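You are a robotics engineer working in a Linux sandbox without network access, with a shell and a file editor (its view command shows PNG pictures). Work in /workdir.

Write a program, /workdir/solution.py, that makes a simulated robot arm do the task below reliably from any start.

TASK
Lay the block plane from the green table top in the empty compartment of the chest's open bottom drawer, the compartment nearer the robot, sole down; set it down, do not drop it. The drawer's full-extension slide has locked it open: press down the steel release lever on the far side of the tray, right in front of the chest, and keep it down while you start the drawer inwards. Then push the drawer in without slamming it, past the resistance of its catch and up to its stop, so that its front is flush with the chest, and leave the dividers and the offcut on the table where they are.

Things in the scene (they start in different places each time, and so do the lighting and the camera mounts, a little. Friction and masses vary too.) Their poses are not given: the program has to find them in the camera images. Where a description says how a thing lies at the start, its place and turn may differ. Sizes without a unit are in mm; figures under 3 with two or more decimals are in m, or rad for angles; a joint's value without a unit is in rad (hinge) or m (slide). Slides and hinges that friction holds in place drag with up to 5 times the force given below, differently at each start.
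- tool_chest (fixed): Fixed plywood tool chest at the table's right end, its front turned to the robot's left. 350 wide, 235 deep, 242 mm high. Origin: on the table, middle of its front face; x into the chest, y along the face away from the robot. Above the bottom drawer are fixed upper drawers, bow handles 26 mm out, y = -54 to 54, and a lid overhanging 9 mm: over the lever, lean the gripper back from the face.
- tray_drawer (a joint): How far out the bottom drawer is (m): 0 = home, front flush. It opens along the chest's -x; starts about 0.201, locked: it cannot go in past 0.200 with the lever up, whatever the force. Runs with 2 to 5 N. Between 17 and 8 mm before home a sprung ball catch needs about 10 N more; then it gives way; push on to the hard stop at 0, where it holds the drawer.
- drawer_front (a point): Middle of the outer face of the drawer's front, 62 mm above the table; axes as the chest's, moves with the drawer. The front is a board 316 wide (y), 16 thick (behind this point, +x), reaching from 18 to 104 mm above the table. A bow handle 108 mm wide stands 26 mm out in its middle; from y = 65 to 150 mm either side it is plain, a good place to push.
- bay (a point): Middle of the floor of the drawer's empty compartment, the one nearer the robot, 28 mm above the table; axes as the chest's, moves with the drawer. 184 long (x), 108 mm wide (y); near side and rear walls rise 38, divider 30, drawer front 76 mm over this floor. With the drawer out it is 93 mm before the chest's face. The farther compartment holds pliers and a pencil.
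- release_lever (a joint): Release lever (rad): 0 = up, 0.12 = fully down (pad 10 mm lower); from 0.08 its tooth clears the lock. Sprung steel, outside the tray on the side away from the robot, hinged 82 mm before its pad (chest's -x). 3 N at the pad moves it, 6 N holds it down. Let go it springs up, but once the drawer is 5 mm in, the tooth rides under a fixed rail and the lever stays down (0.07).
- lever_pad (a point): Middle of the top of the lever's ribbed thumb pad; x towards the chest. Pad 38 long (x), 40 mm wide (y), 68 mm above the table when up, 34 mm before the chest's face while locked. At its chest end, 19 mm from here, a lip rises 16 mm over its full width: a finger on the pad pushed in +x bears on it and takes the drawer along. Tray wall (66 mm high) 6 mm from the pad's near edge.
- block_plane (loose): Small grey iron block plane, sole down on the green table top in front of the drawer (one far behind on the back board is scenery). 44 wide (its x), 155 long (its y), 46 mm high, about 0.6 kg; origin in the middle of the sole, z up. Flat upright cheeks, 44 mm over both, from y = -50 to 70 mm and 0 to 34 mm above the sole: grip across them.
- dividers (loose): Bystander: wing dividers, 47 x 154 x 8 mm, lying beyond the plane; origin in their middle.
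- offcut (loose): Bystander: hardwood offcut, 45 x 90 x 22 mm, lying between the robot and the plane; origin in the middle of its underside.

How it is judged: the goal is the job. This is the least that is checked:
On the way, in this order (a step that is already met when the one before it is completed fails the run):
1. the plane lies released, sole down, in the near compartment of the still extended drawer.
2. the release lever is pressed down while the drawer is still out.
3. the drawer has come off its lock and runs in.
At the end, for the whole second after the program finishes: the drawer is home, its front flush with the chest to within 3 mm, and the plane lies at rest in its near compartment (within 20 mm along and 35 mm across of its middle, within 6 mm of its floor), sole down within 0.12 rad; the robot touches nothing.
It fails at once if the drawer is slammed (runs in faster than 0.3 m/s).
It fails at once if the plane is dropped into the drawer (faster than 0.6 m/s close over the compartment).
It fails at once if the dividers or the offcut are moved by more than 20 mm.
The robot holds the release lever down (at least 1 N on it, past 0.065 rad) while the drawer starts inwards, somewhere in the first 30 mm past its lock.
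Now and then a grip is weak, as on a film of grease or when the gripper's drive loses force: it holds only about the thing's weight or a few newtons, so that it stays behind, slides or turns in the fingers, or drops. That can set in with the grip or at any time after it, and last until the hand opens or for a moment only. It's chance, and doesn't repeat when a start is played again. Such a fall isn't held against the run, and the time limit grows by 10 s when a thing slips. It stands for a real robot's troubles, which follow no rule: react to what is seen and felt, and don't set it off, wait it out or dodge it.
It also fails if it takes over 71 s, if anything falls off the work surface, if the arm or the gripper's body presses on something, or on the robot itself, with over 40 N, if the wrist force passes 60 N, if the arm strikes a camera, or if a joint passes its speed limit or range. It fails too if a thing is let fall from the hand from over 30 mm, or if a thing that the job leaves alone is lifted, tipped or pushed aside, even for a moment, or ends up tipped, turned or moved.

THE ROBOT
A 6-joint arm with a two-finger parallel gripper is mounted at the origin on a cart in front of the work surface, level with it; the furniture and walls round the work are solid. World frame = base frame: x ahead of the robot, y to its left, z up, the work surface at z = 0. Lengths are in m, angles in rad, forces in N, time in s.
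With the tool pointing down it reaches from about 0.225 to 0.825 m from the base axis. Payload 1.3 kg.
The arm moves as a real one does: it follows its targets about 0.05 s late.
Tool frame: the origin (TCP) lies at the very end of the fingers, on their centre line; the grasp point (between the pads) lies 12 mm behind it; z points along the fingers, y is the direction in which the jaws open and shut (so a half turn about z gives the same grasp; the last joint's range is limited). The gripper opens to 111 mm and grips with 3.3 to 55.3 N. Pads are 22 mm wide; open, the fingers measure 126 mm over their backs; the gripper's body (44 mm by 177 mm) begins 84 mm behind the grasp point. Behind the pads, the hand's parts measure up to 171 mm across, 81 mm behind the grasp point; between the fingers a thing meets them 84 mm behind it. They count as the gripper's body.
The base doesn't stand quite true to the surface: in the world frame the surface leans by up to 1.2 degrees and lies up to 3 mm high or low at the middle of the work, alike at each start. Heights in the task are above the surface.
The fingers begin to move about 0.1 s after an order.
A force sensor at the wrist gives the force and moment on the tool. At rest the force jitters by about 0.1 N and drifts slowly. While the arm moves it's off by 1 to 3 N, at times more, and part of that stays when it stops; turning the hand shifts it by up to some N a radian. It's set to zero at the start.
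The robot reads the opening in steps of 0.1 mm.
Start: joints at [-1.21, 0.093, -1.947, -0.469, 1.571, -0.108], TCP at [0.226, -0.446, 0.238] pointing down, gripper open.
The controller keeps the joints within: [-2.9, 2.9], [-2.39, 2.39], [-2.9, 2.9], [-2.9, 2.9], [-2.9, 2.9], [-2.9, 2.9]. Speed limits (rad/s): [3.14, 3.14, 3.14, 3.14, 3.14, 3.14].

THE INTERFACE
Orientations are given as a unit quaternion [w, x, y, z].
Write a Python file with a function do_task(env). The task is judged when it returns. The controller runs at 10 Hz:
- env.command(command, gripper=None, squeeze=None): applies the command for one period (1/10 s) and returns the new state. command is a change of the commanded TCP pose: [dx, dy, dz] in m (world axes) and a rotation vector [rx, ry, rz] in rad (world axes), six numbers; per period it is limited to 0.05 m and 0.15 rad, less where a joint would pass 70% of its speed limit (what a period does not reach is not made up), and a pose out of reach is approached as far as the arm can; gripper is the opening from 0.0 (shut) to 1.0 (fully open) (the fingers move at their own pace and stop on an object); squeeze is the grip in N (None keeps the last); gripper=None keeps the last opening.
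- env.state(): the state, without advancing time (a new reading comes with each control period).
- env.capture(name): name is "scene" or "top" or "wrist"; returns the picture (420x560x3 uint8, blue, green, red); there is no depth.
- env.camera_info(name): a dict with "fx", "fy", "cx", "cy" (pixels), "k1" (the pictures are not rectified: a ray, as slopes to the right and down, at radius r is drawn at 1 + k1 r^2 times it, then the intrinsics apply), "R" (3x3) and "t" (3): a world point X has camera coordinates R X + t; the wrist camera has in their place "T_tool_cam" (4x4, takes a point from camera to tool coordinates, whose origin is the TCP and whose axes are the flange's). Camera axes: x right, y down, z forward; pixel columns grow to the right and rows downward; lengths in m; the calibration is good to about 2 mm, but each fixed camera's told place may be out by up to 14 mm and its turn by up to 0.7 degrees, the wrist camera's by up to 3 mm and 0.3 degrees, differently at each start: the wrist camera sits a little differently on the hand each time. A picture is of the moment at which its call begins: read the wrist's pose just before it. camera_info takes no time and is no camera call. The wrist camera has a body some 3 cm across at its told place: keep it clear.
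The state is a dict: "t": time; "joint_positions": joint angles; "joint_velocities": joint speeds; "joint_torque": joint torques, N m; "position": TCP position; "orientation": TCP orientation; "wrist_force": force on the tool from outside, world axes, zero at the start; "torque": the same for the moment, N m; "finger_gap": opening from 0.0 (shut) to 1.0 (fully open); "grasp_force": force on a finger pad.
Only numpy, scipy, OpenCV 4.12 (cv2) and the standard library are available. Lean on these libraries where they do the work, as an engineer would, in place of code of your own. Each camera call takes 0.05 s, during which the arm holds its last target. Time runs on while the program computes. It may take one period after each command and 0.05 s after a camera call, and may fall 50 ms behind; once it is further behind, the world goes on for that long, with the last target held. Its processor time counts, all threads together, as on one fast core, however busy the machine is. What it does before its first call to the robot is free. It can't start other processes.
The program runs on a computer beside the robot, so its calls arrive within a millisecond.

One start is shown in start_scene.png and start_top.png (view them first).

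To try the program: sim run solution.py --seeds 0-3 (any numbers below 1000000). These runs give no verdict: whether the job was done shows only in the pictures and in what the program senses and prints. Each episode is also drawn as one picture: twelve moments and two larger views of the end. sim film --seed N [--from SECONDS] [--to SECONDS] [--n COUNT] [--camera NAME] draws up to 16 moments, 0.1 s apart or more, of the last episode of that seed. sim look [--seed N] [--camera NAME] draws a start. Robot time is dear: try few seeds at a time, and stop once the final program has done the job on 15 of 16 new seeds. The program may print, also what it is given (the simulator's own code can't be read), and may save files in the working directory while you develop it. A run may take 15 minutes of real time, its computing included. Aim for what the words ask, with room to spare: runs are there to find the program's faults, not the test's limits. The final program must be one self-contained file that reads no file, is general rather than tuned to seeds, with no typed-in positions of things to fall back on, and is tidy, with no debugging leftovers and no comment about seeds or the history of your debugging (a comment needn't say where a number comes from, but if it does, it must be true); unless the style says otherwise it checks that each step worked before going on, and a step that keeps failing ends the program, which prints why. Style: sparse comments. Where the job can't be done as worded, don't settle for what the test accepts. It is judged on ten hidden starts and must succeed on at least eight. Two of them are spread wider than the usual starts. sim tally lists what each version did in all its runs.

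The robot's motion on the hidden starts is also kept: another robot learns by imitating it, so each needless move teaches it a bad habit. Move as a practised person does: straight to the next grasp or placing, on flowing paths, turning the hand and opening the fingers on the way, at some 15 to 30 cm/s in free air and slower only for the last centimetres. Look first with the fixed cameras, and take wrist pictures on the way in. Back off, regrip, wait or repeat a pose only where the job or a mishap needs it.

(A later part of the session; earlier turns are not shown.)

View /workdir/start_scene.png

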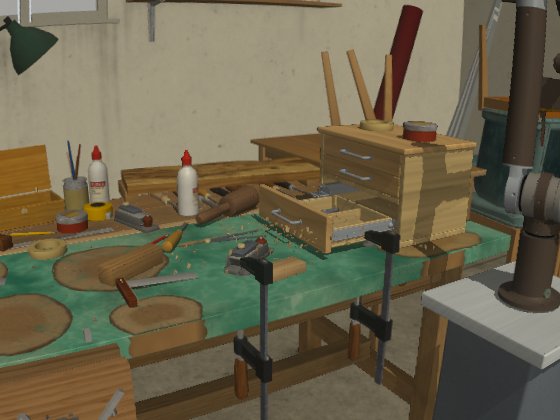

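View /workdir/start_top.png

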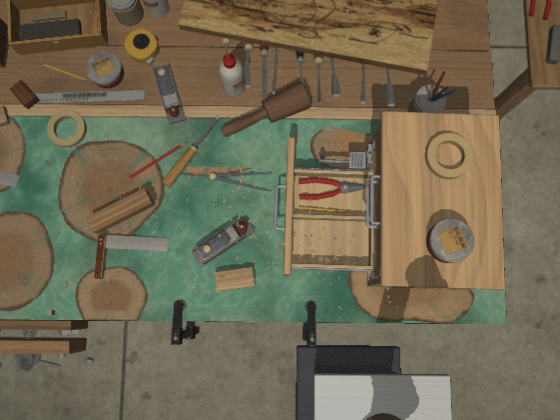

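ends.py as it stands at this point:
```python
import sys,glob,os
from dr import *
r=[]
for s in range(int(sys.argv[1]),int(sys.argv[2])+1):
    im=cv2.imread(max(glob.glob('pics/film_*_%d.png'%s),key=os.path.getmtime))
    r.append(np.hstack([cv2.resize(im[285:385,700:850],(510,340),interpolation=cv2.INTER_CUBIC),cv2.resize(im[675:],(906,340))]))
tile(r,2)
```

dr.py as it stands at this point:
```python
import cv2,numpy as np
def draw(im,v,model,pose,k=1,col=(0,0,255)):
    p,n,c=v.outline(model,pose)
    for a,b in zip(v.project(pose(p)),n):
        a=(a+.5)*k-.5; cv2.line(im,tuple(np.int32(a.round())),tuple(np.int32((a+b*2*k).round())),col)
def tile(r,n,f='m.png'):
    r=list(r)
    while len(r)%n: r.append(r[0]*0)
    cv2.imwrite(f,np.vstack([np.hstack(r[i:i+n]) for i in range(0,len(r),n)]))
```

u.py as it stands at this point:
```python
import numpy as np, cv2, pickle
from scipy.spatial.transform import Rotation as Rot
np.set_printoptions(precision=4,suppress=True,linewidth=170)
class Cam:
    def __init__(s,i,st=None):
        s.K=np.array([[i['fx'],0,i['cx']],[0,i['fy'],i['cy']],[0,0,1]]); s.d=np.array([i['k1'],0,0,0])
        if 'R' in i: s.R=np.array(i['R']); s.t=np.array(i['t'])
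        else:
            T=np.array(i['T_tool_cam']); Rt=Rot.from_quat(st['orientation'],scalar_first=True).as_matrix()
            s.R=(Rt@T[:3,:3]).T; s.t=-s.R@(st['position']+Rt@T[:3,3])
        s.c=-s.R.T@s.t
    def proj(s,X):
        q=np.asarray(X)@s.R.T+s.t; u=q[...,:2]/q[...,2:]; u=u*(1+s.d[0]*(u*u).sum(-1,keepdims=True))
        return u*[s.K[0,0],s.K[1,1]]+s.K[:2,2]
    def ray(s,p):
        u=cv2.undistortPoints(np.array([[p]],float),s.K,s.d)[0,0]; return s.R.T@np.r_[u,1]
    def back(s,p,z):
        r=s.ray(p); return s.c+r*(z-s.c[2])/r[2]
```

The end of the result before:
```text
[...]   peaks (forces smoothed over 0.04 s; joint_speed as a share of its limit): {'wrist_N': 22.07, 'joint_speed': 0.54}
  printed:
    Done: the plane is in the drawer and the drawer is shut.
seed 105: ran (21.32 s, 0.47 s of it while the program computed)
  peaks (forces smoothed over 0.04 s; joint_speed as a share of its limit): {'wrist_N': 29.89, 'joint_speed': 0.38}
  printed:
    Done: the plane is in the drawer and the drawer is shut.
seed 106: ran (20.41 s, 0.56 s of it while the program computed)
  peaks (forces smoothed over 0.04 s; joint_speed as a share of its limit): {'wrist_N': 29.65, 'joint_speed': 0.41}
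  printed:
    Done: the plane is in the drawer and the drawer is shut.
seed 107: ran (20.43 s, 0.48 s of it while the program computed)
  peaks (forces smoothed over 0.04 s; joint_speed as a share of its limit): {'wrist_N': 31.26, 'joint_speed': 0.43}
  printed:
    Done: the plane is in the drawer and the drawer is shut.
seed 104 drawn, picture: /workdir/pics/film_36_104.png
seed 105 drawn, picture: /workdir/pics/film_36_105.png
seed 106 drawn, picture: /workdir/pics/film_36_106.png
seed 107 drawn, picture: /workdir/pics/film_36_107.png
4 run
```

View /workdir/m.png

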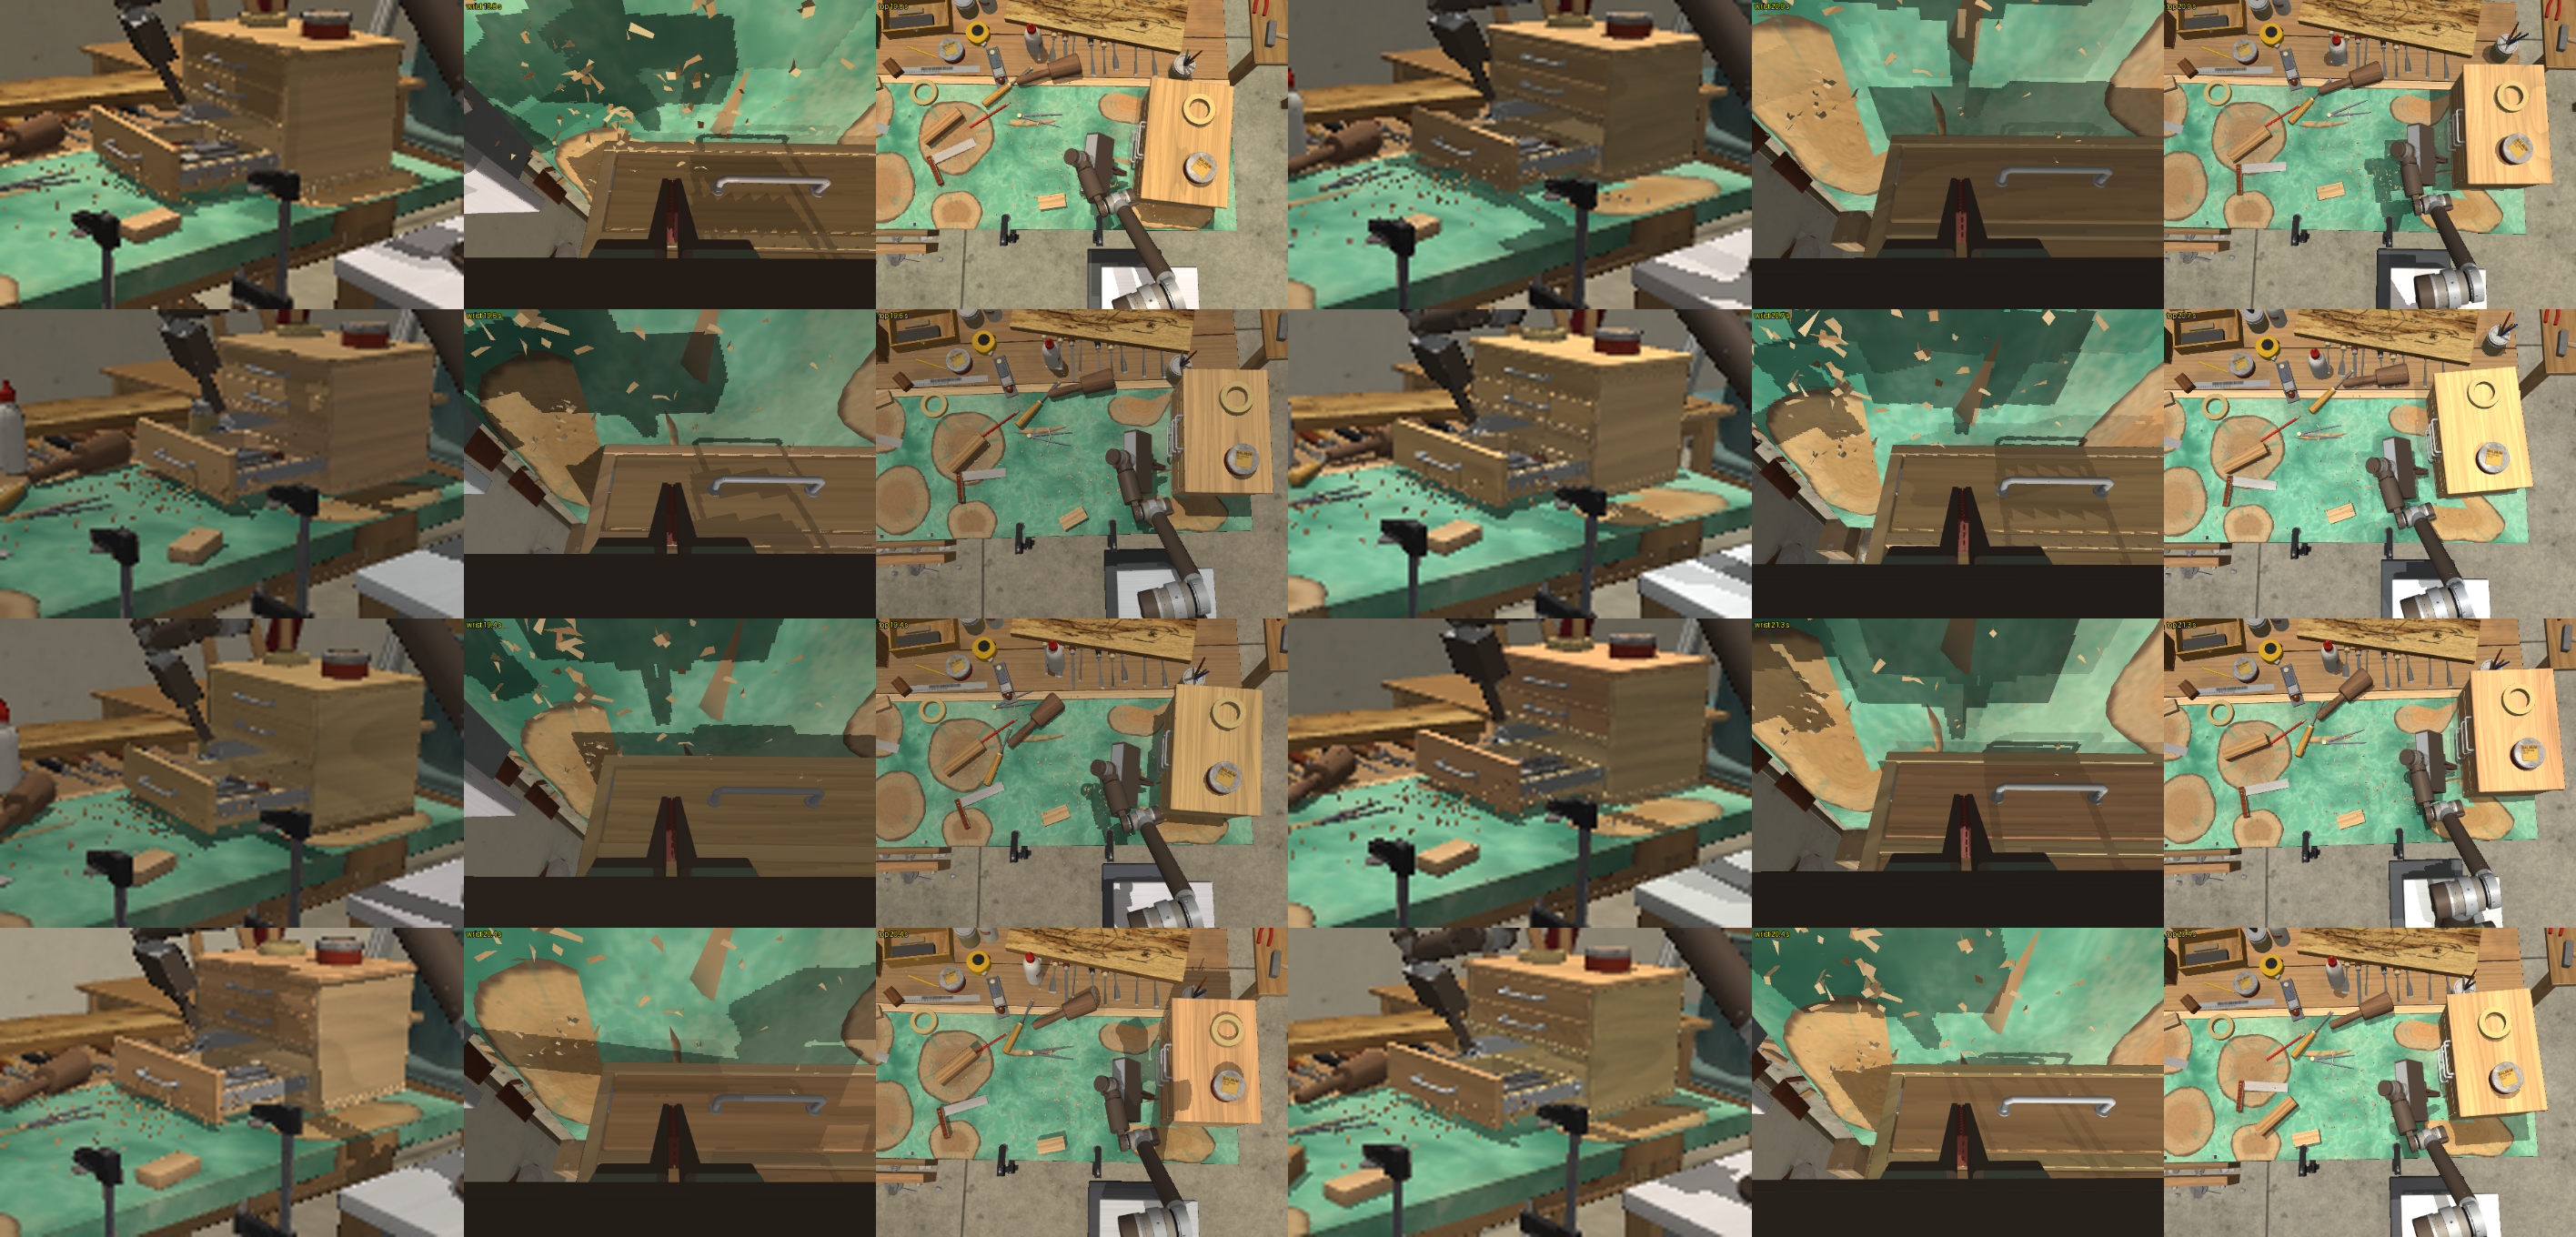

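```bash
cd /workdir; sim run solution.py --seeds 108-111 | grep -v drawn; sim run solution.py --seeds 112-115 | grep -v drawn; python3 ends.py 108 115
for s in $(seq 100 115); do f=$(sim look --seed $s --camera top | awk '{print $2}'); mv $f d/top_$s.png; done
python3 - <<'E'
import glob,os
from dr import *
r=[]
for s in range(100,116):
    e=cv2.resize(cv2.imread(max(glob.glob('pics/film_*_%d.png'%s),key=os.path.getmtime))[675:,600:],(560,420),interpolation=cv2.INTER_AREA);b=cv2.imread('d/top_%d.png'%s)
    r.append(cv2.resize(np.dstack([e[...,2],e[...,2],b[...,2]])[80:330,100:370],None,fx=1.7,fy=1.7))
tile(r,4,'m2.png')
E
```

View /workdir/m.png

View /workdir/m2.png

```text
seed 108: ran (19.99 s, 0.24 s of it while the program computed)
  peaks (forces smoothed over 0.04 s; joint_speed as a share of its limit): {'wrist_N': 23.86, 'joint_speed': 0.34}
  printed:
    Done: the plane is in the drawer and the drawer is shut.
seed 109: ran (19.89 s, 0.34 s of it while the program computed)
  peaks (forces smoothed over 0.04 s; joint_speed as a share of its limit): {'wrist_N': 24.04, 'joint_speed': 0.61}
  printed:
    Done: the plane is in the drawer and the drawer is shut.
seed 110: ran (20.22 s, 0.38 s of it while the program computed)
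  peaks (forces smoothed over 0.04 s; joint_speed as a share of its limit): {'wrist_N': 24.44, 'joint_speed': 0.38}
  printed:
    Done: the plane is in the drawer and the drawer is shut.
seed 111: ran (20.46 s, 0.41 s of it while the program computed)
  peaks (forces smoothed over 0.04 s; joint_speed as a share of its limit): {'wrist_N': 26.92, 'joint_speed': 0.38}
  printed:
    Done: the plane is in the drawer and the drawer is shut.
4 run
seed 112: ran (19.81 s, 0.36 s of it while the program computed)
  peaks (forces smoothed over 0.04 s; joint_speed as a share of its limit): {'wrist_N': 26.66, 'joint_speed': 0.54}
  printed:
    Done: the plane is in the drawer and the drawer is shut.
seed 113: ran (19.82 s, 0.38 s of it while the program computed)
  peaks (forces smoothed over 0.04 s; joint_speed as a share of its limit): {'wrist_N': 30.65, 'joint_speed': 0.62}
  printed:
    Done: the plane is in the drawer and the drawer is shut.
seed 114: ran (19.82 s, 0.37 s of it while the program computed)
  peaks (forces smoothed over 0.04 s; joint_speed as a share of its limit): {'wrist_N': 23.12, 'joint_speed': 0.53}
  printed:
    Done: the plane is in the drawer and the drawer is shut.
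seed 115: ran (23.67 s, 0.53 s of it while the program computed)
  peaks (forces smoothed over 0.04 s; joint_speed as a share of its limit): {'wrist_N': 31.85, 'joint_speed': 0.4}
  printed:
    Done: the plane is in the drawer and the drawer is shut.
4 run
```

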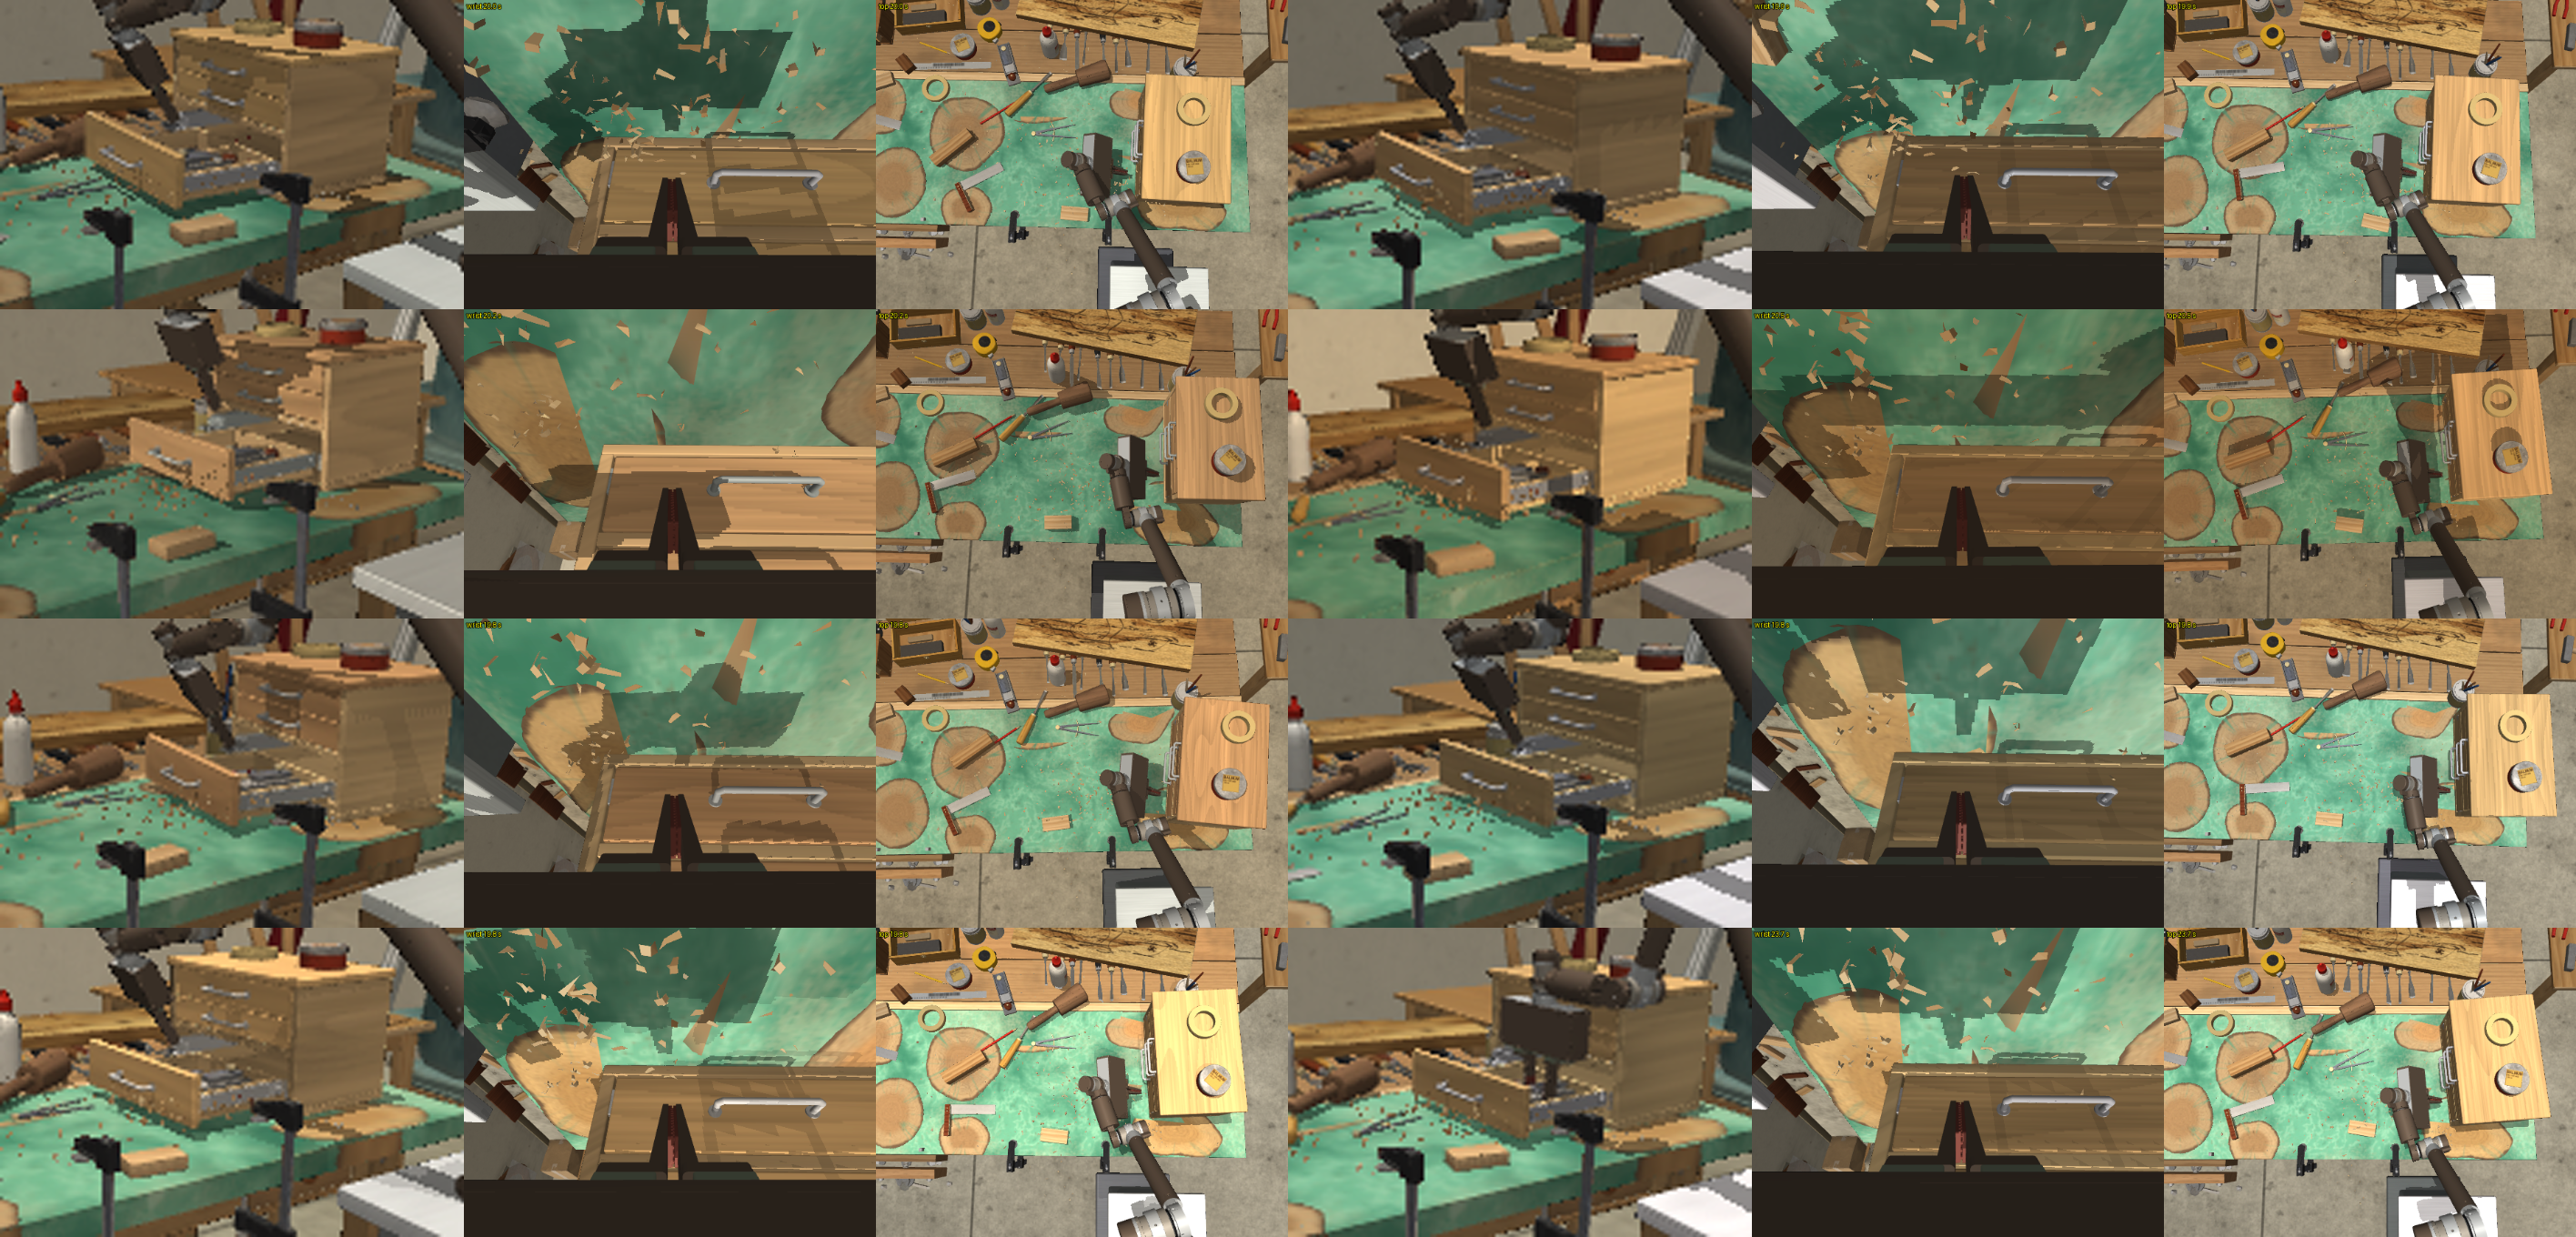

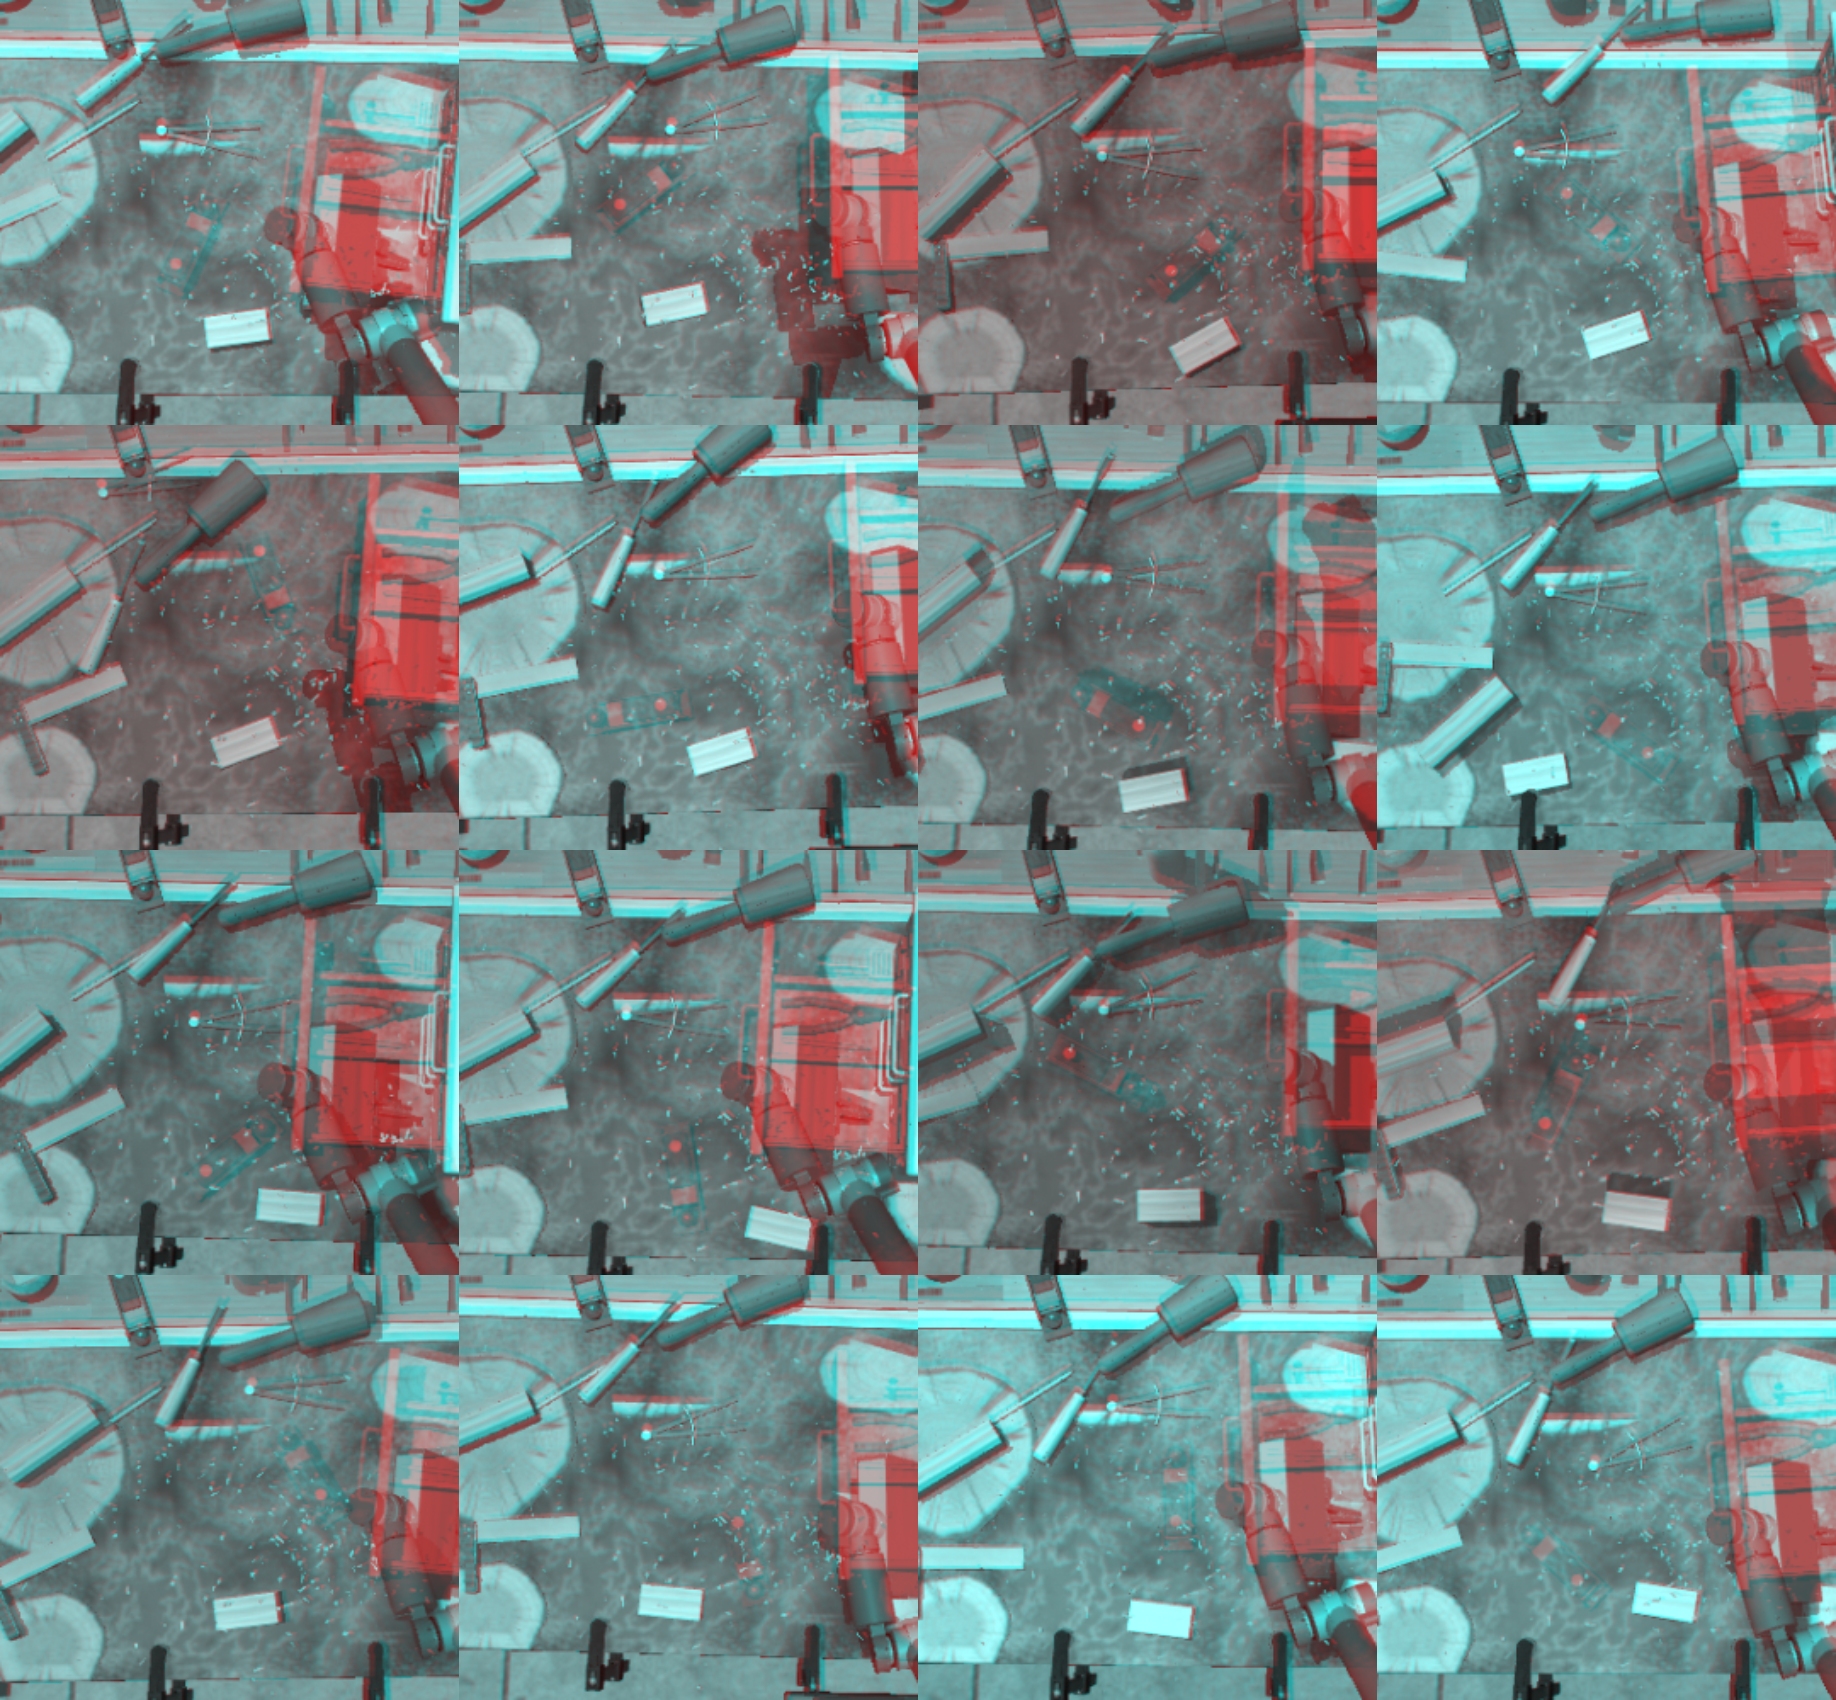

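```bash
cd /workdir; f=$(sim film --seed 115 --from 4.8 --to 10.3 --n 12 --camera wrist | awk '{print $2}'); cp $f f.png; sim tally | tail -25; grep -n "log(\|seed\|open(" solution.py; awk 'length>120' solution.py
```

View /workdir/f.png

```text
version 1, probe0.py: 2 runs, on seeds 0-1; peak wrist force 2 N, highest fall 0 mm, largest shift of a thing to be left alone 0 mm
version 2, probe1.py: 1 runs, on seeds 0; peak wrist force 4 N, highest fall 0 mm, largest shift of a thing to be left alone 0 mm
version 3, probe2.py: 1 runs, on seeds 0; peak wrist force 20 N, highest fall 0 mm, largest shift of a thing to be left alone 0 mm
version 4, trial.py: 4 runs, on seeds 0-3; peak wrist force 60 N, highest fall 0 mm, largest shift of a thing to be left alone 202 mm
version 5, trial.py: 4 runs, on seeds 2-5; peak wrist force 25 N, highest fall 0 mm, largest shift of a thing to be left alone 204 mm
version 6, trial.py: 4 runs, on seeds 6-9; peak wrist force 9 N, highest fall 44 mm, largest shift of a thing to be left alone 1 mm
version 7, trial.py: 4 runs, on seeds 9-12; peak wrist force 25 N, highest fall 52 mm, largest shift of a thing to be left alone 204 mm
version 8, trial.py: 4 runs, on seeds 11,13-15; peak wrist force 29 N, highest fall 0 mm, largest shift of a thing to be left alone 204 mm
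version 9, trial.py: 4 runs, on seeds 11,15-17; peak wrist force 34 N, highest fall 0 mm, largest shift of a thing to be left alone 204 mm
version 10, solution.py as it stands: 16 runs, on seeds 100-115; peak wrist force 32 N, highest fall 0 mm, largest shift of a thing to be left alone 203 mm
119:        b, g, r = cv2.split(cv2.log(image.astype(np.float32) + 6))
```

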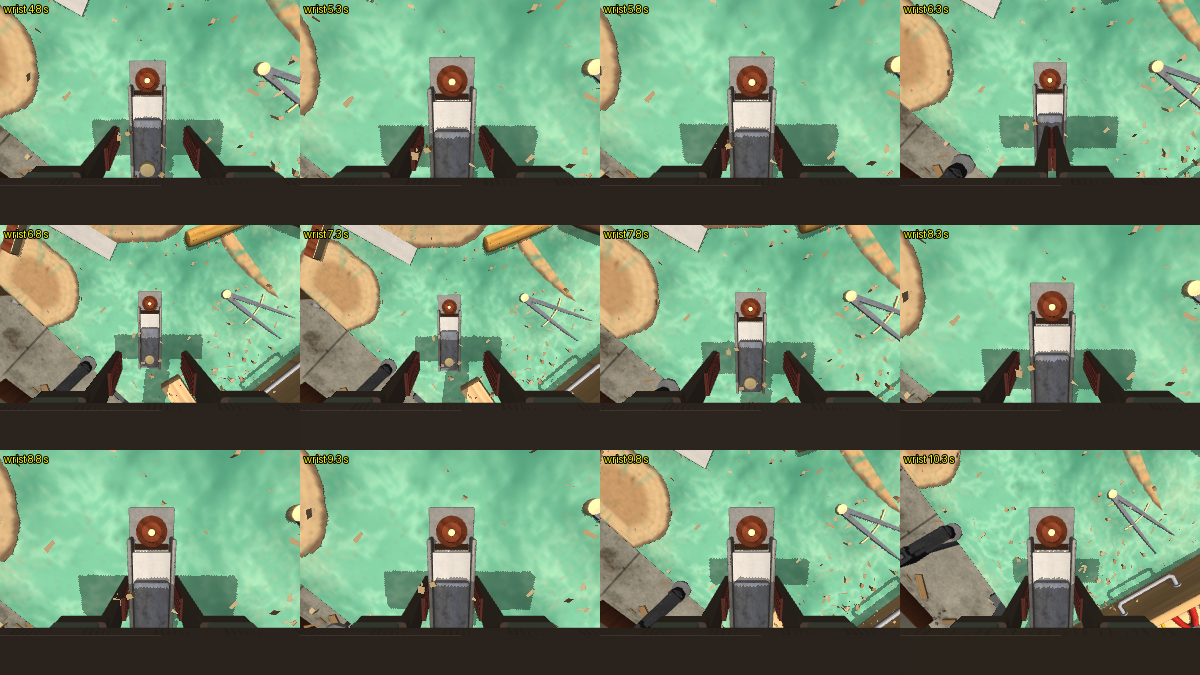

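```bash
cd /workdir; python3 -c "
from u import *
for s in (11,13,14,15,16,17):
    L,P=pickle.load(open('d/run%d.pkl'%s,'rb'));L=L[-42:]
    y=np.array([l[2]['position'][1] for l in L]);f=np.array([l[2]['wrist_force'][1] for l in L]);f-=f[-1];v=-np.diff(y)*10;k=y.argmin();m=(y-y.min()<.02)&(np.arange(len(y))<k-2)
    print(s,'max push speed %.2f, through catch %.2f, least force through catch %.1f'%(v.max(),v[m[1:]].max(),f[m].min()))
"; f=$(sim film --seed 113 --from 12.5 --to 17.5 --n 8 --camera top | awk '{print $2}'); cp $f f.png
```

View /workdir/f.png

```text
11 max push speed 0.16, through catch 0.10, least force through catch 6.0
13 max push speed 0.16, through catch 0.06, least force through catch 4.8
14 max push speed 0.16, through catch 0.05, least force through catch 6.5
15 max push speed 0.16, through catch 0.08, least force through catch 2.6
16 max push speed 0.16, through catch 0.06, least force through catch 7.4
17 max push speed 0.16, through catch 0.05, least force through catch 10.1
```

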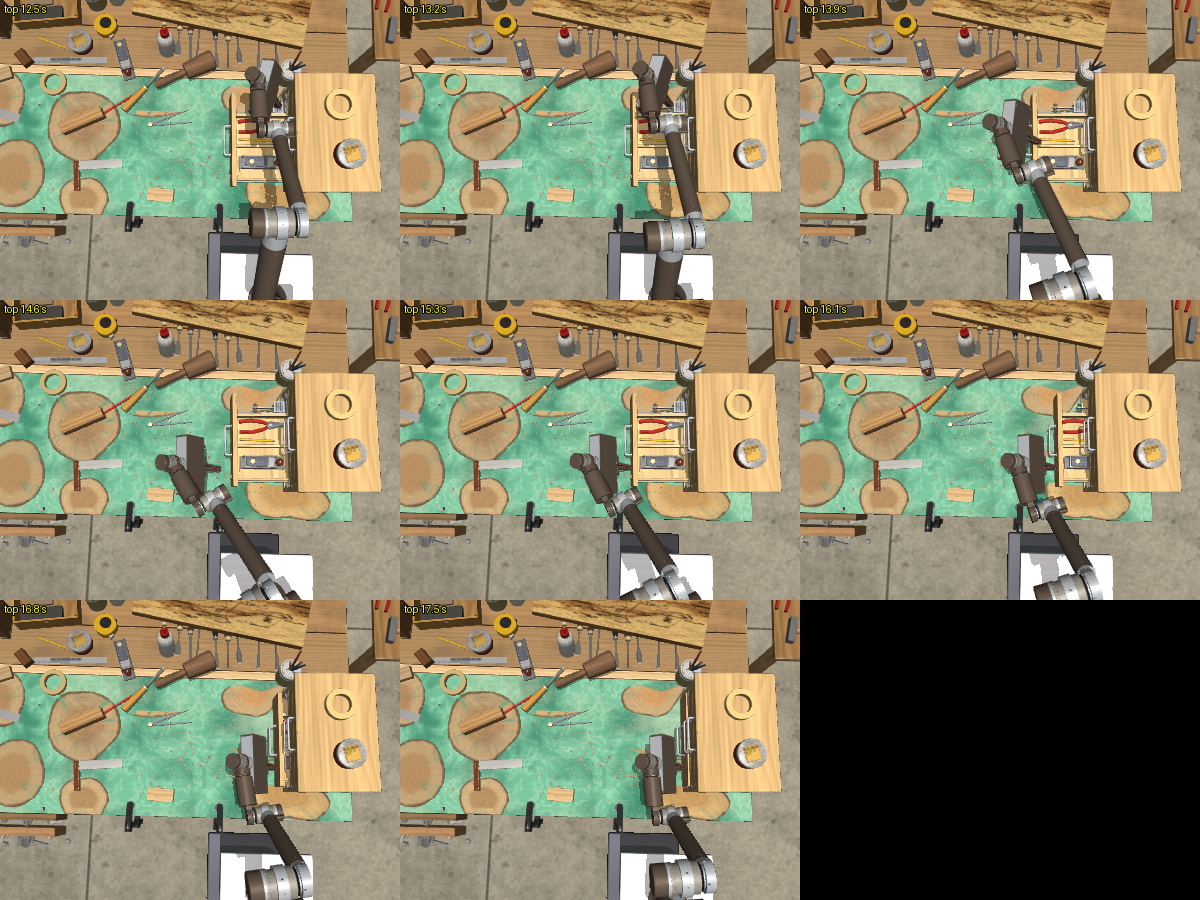

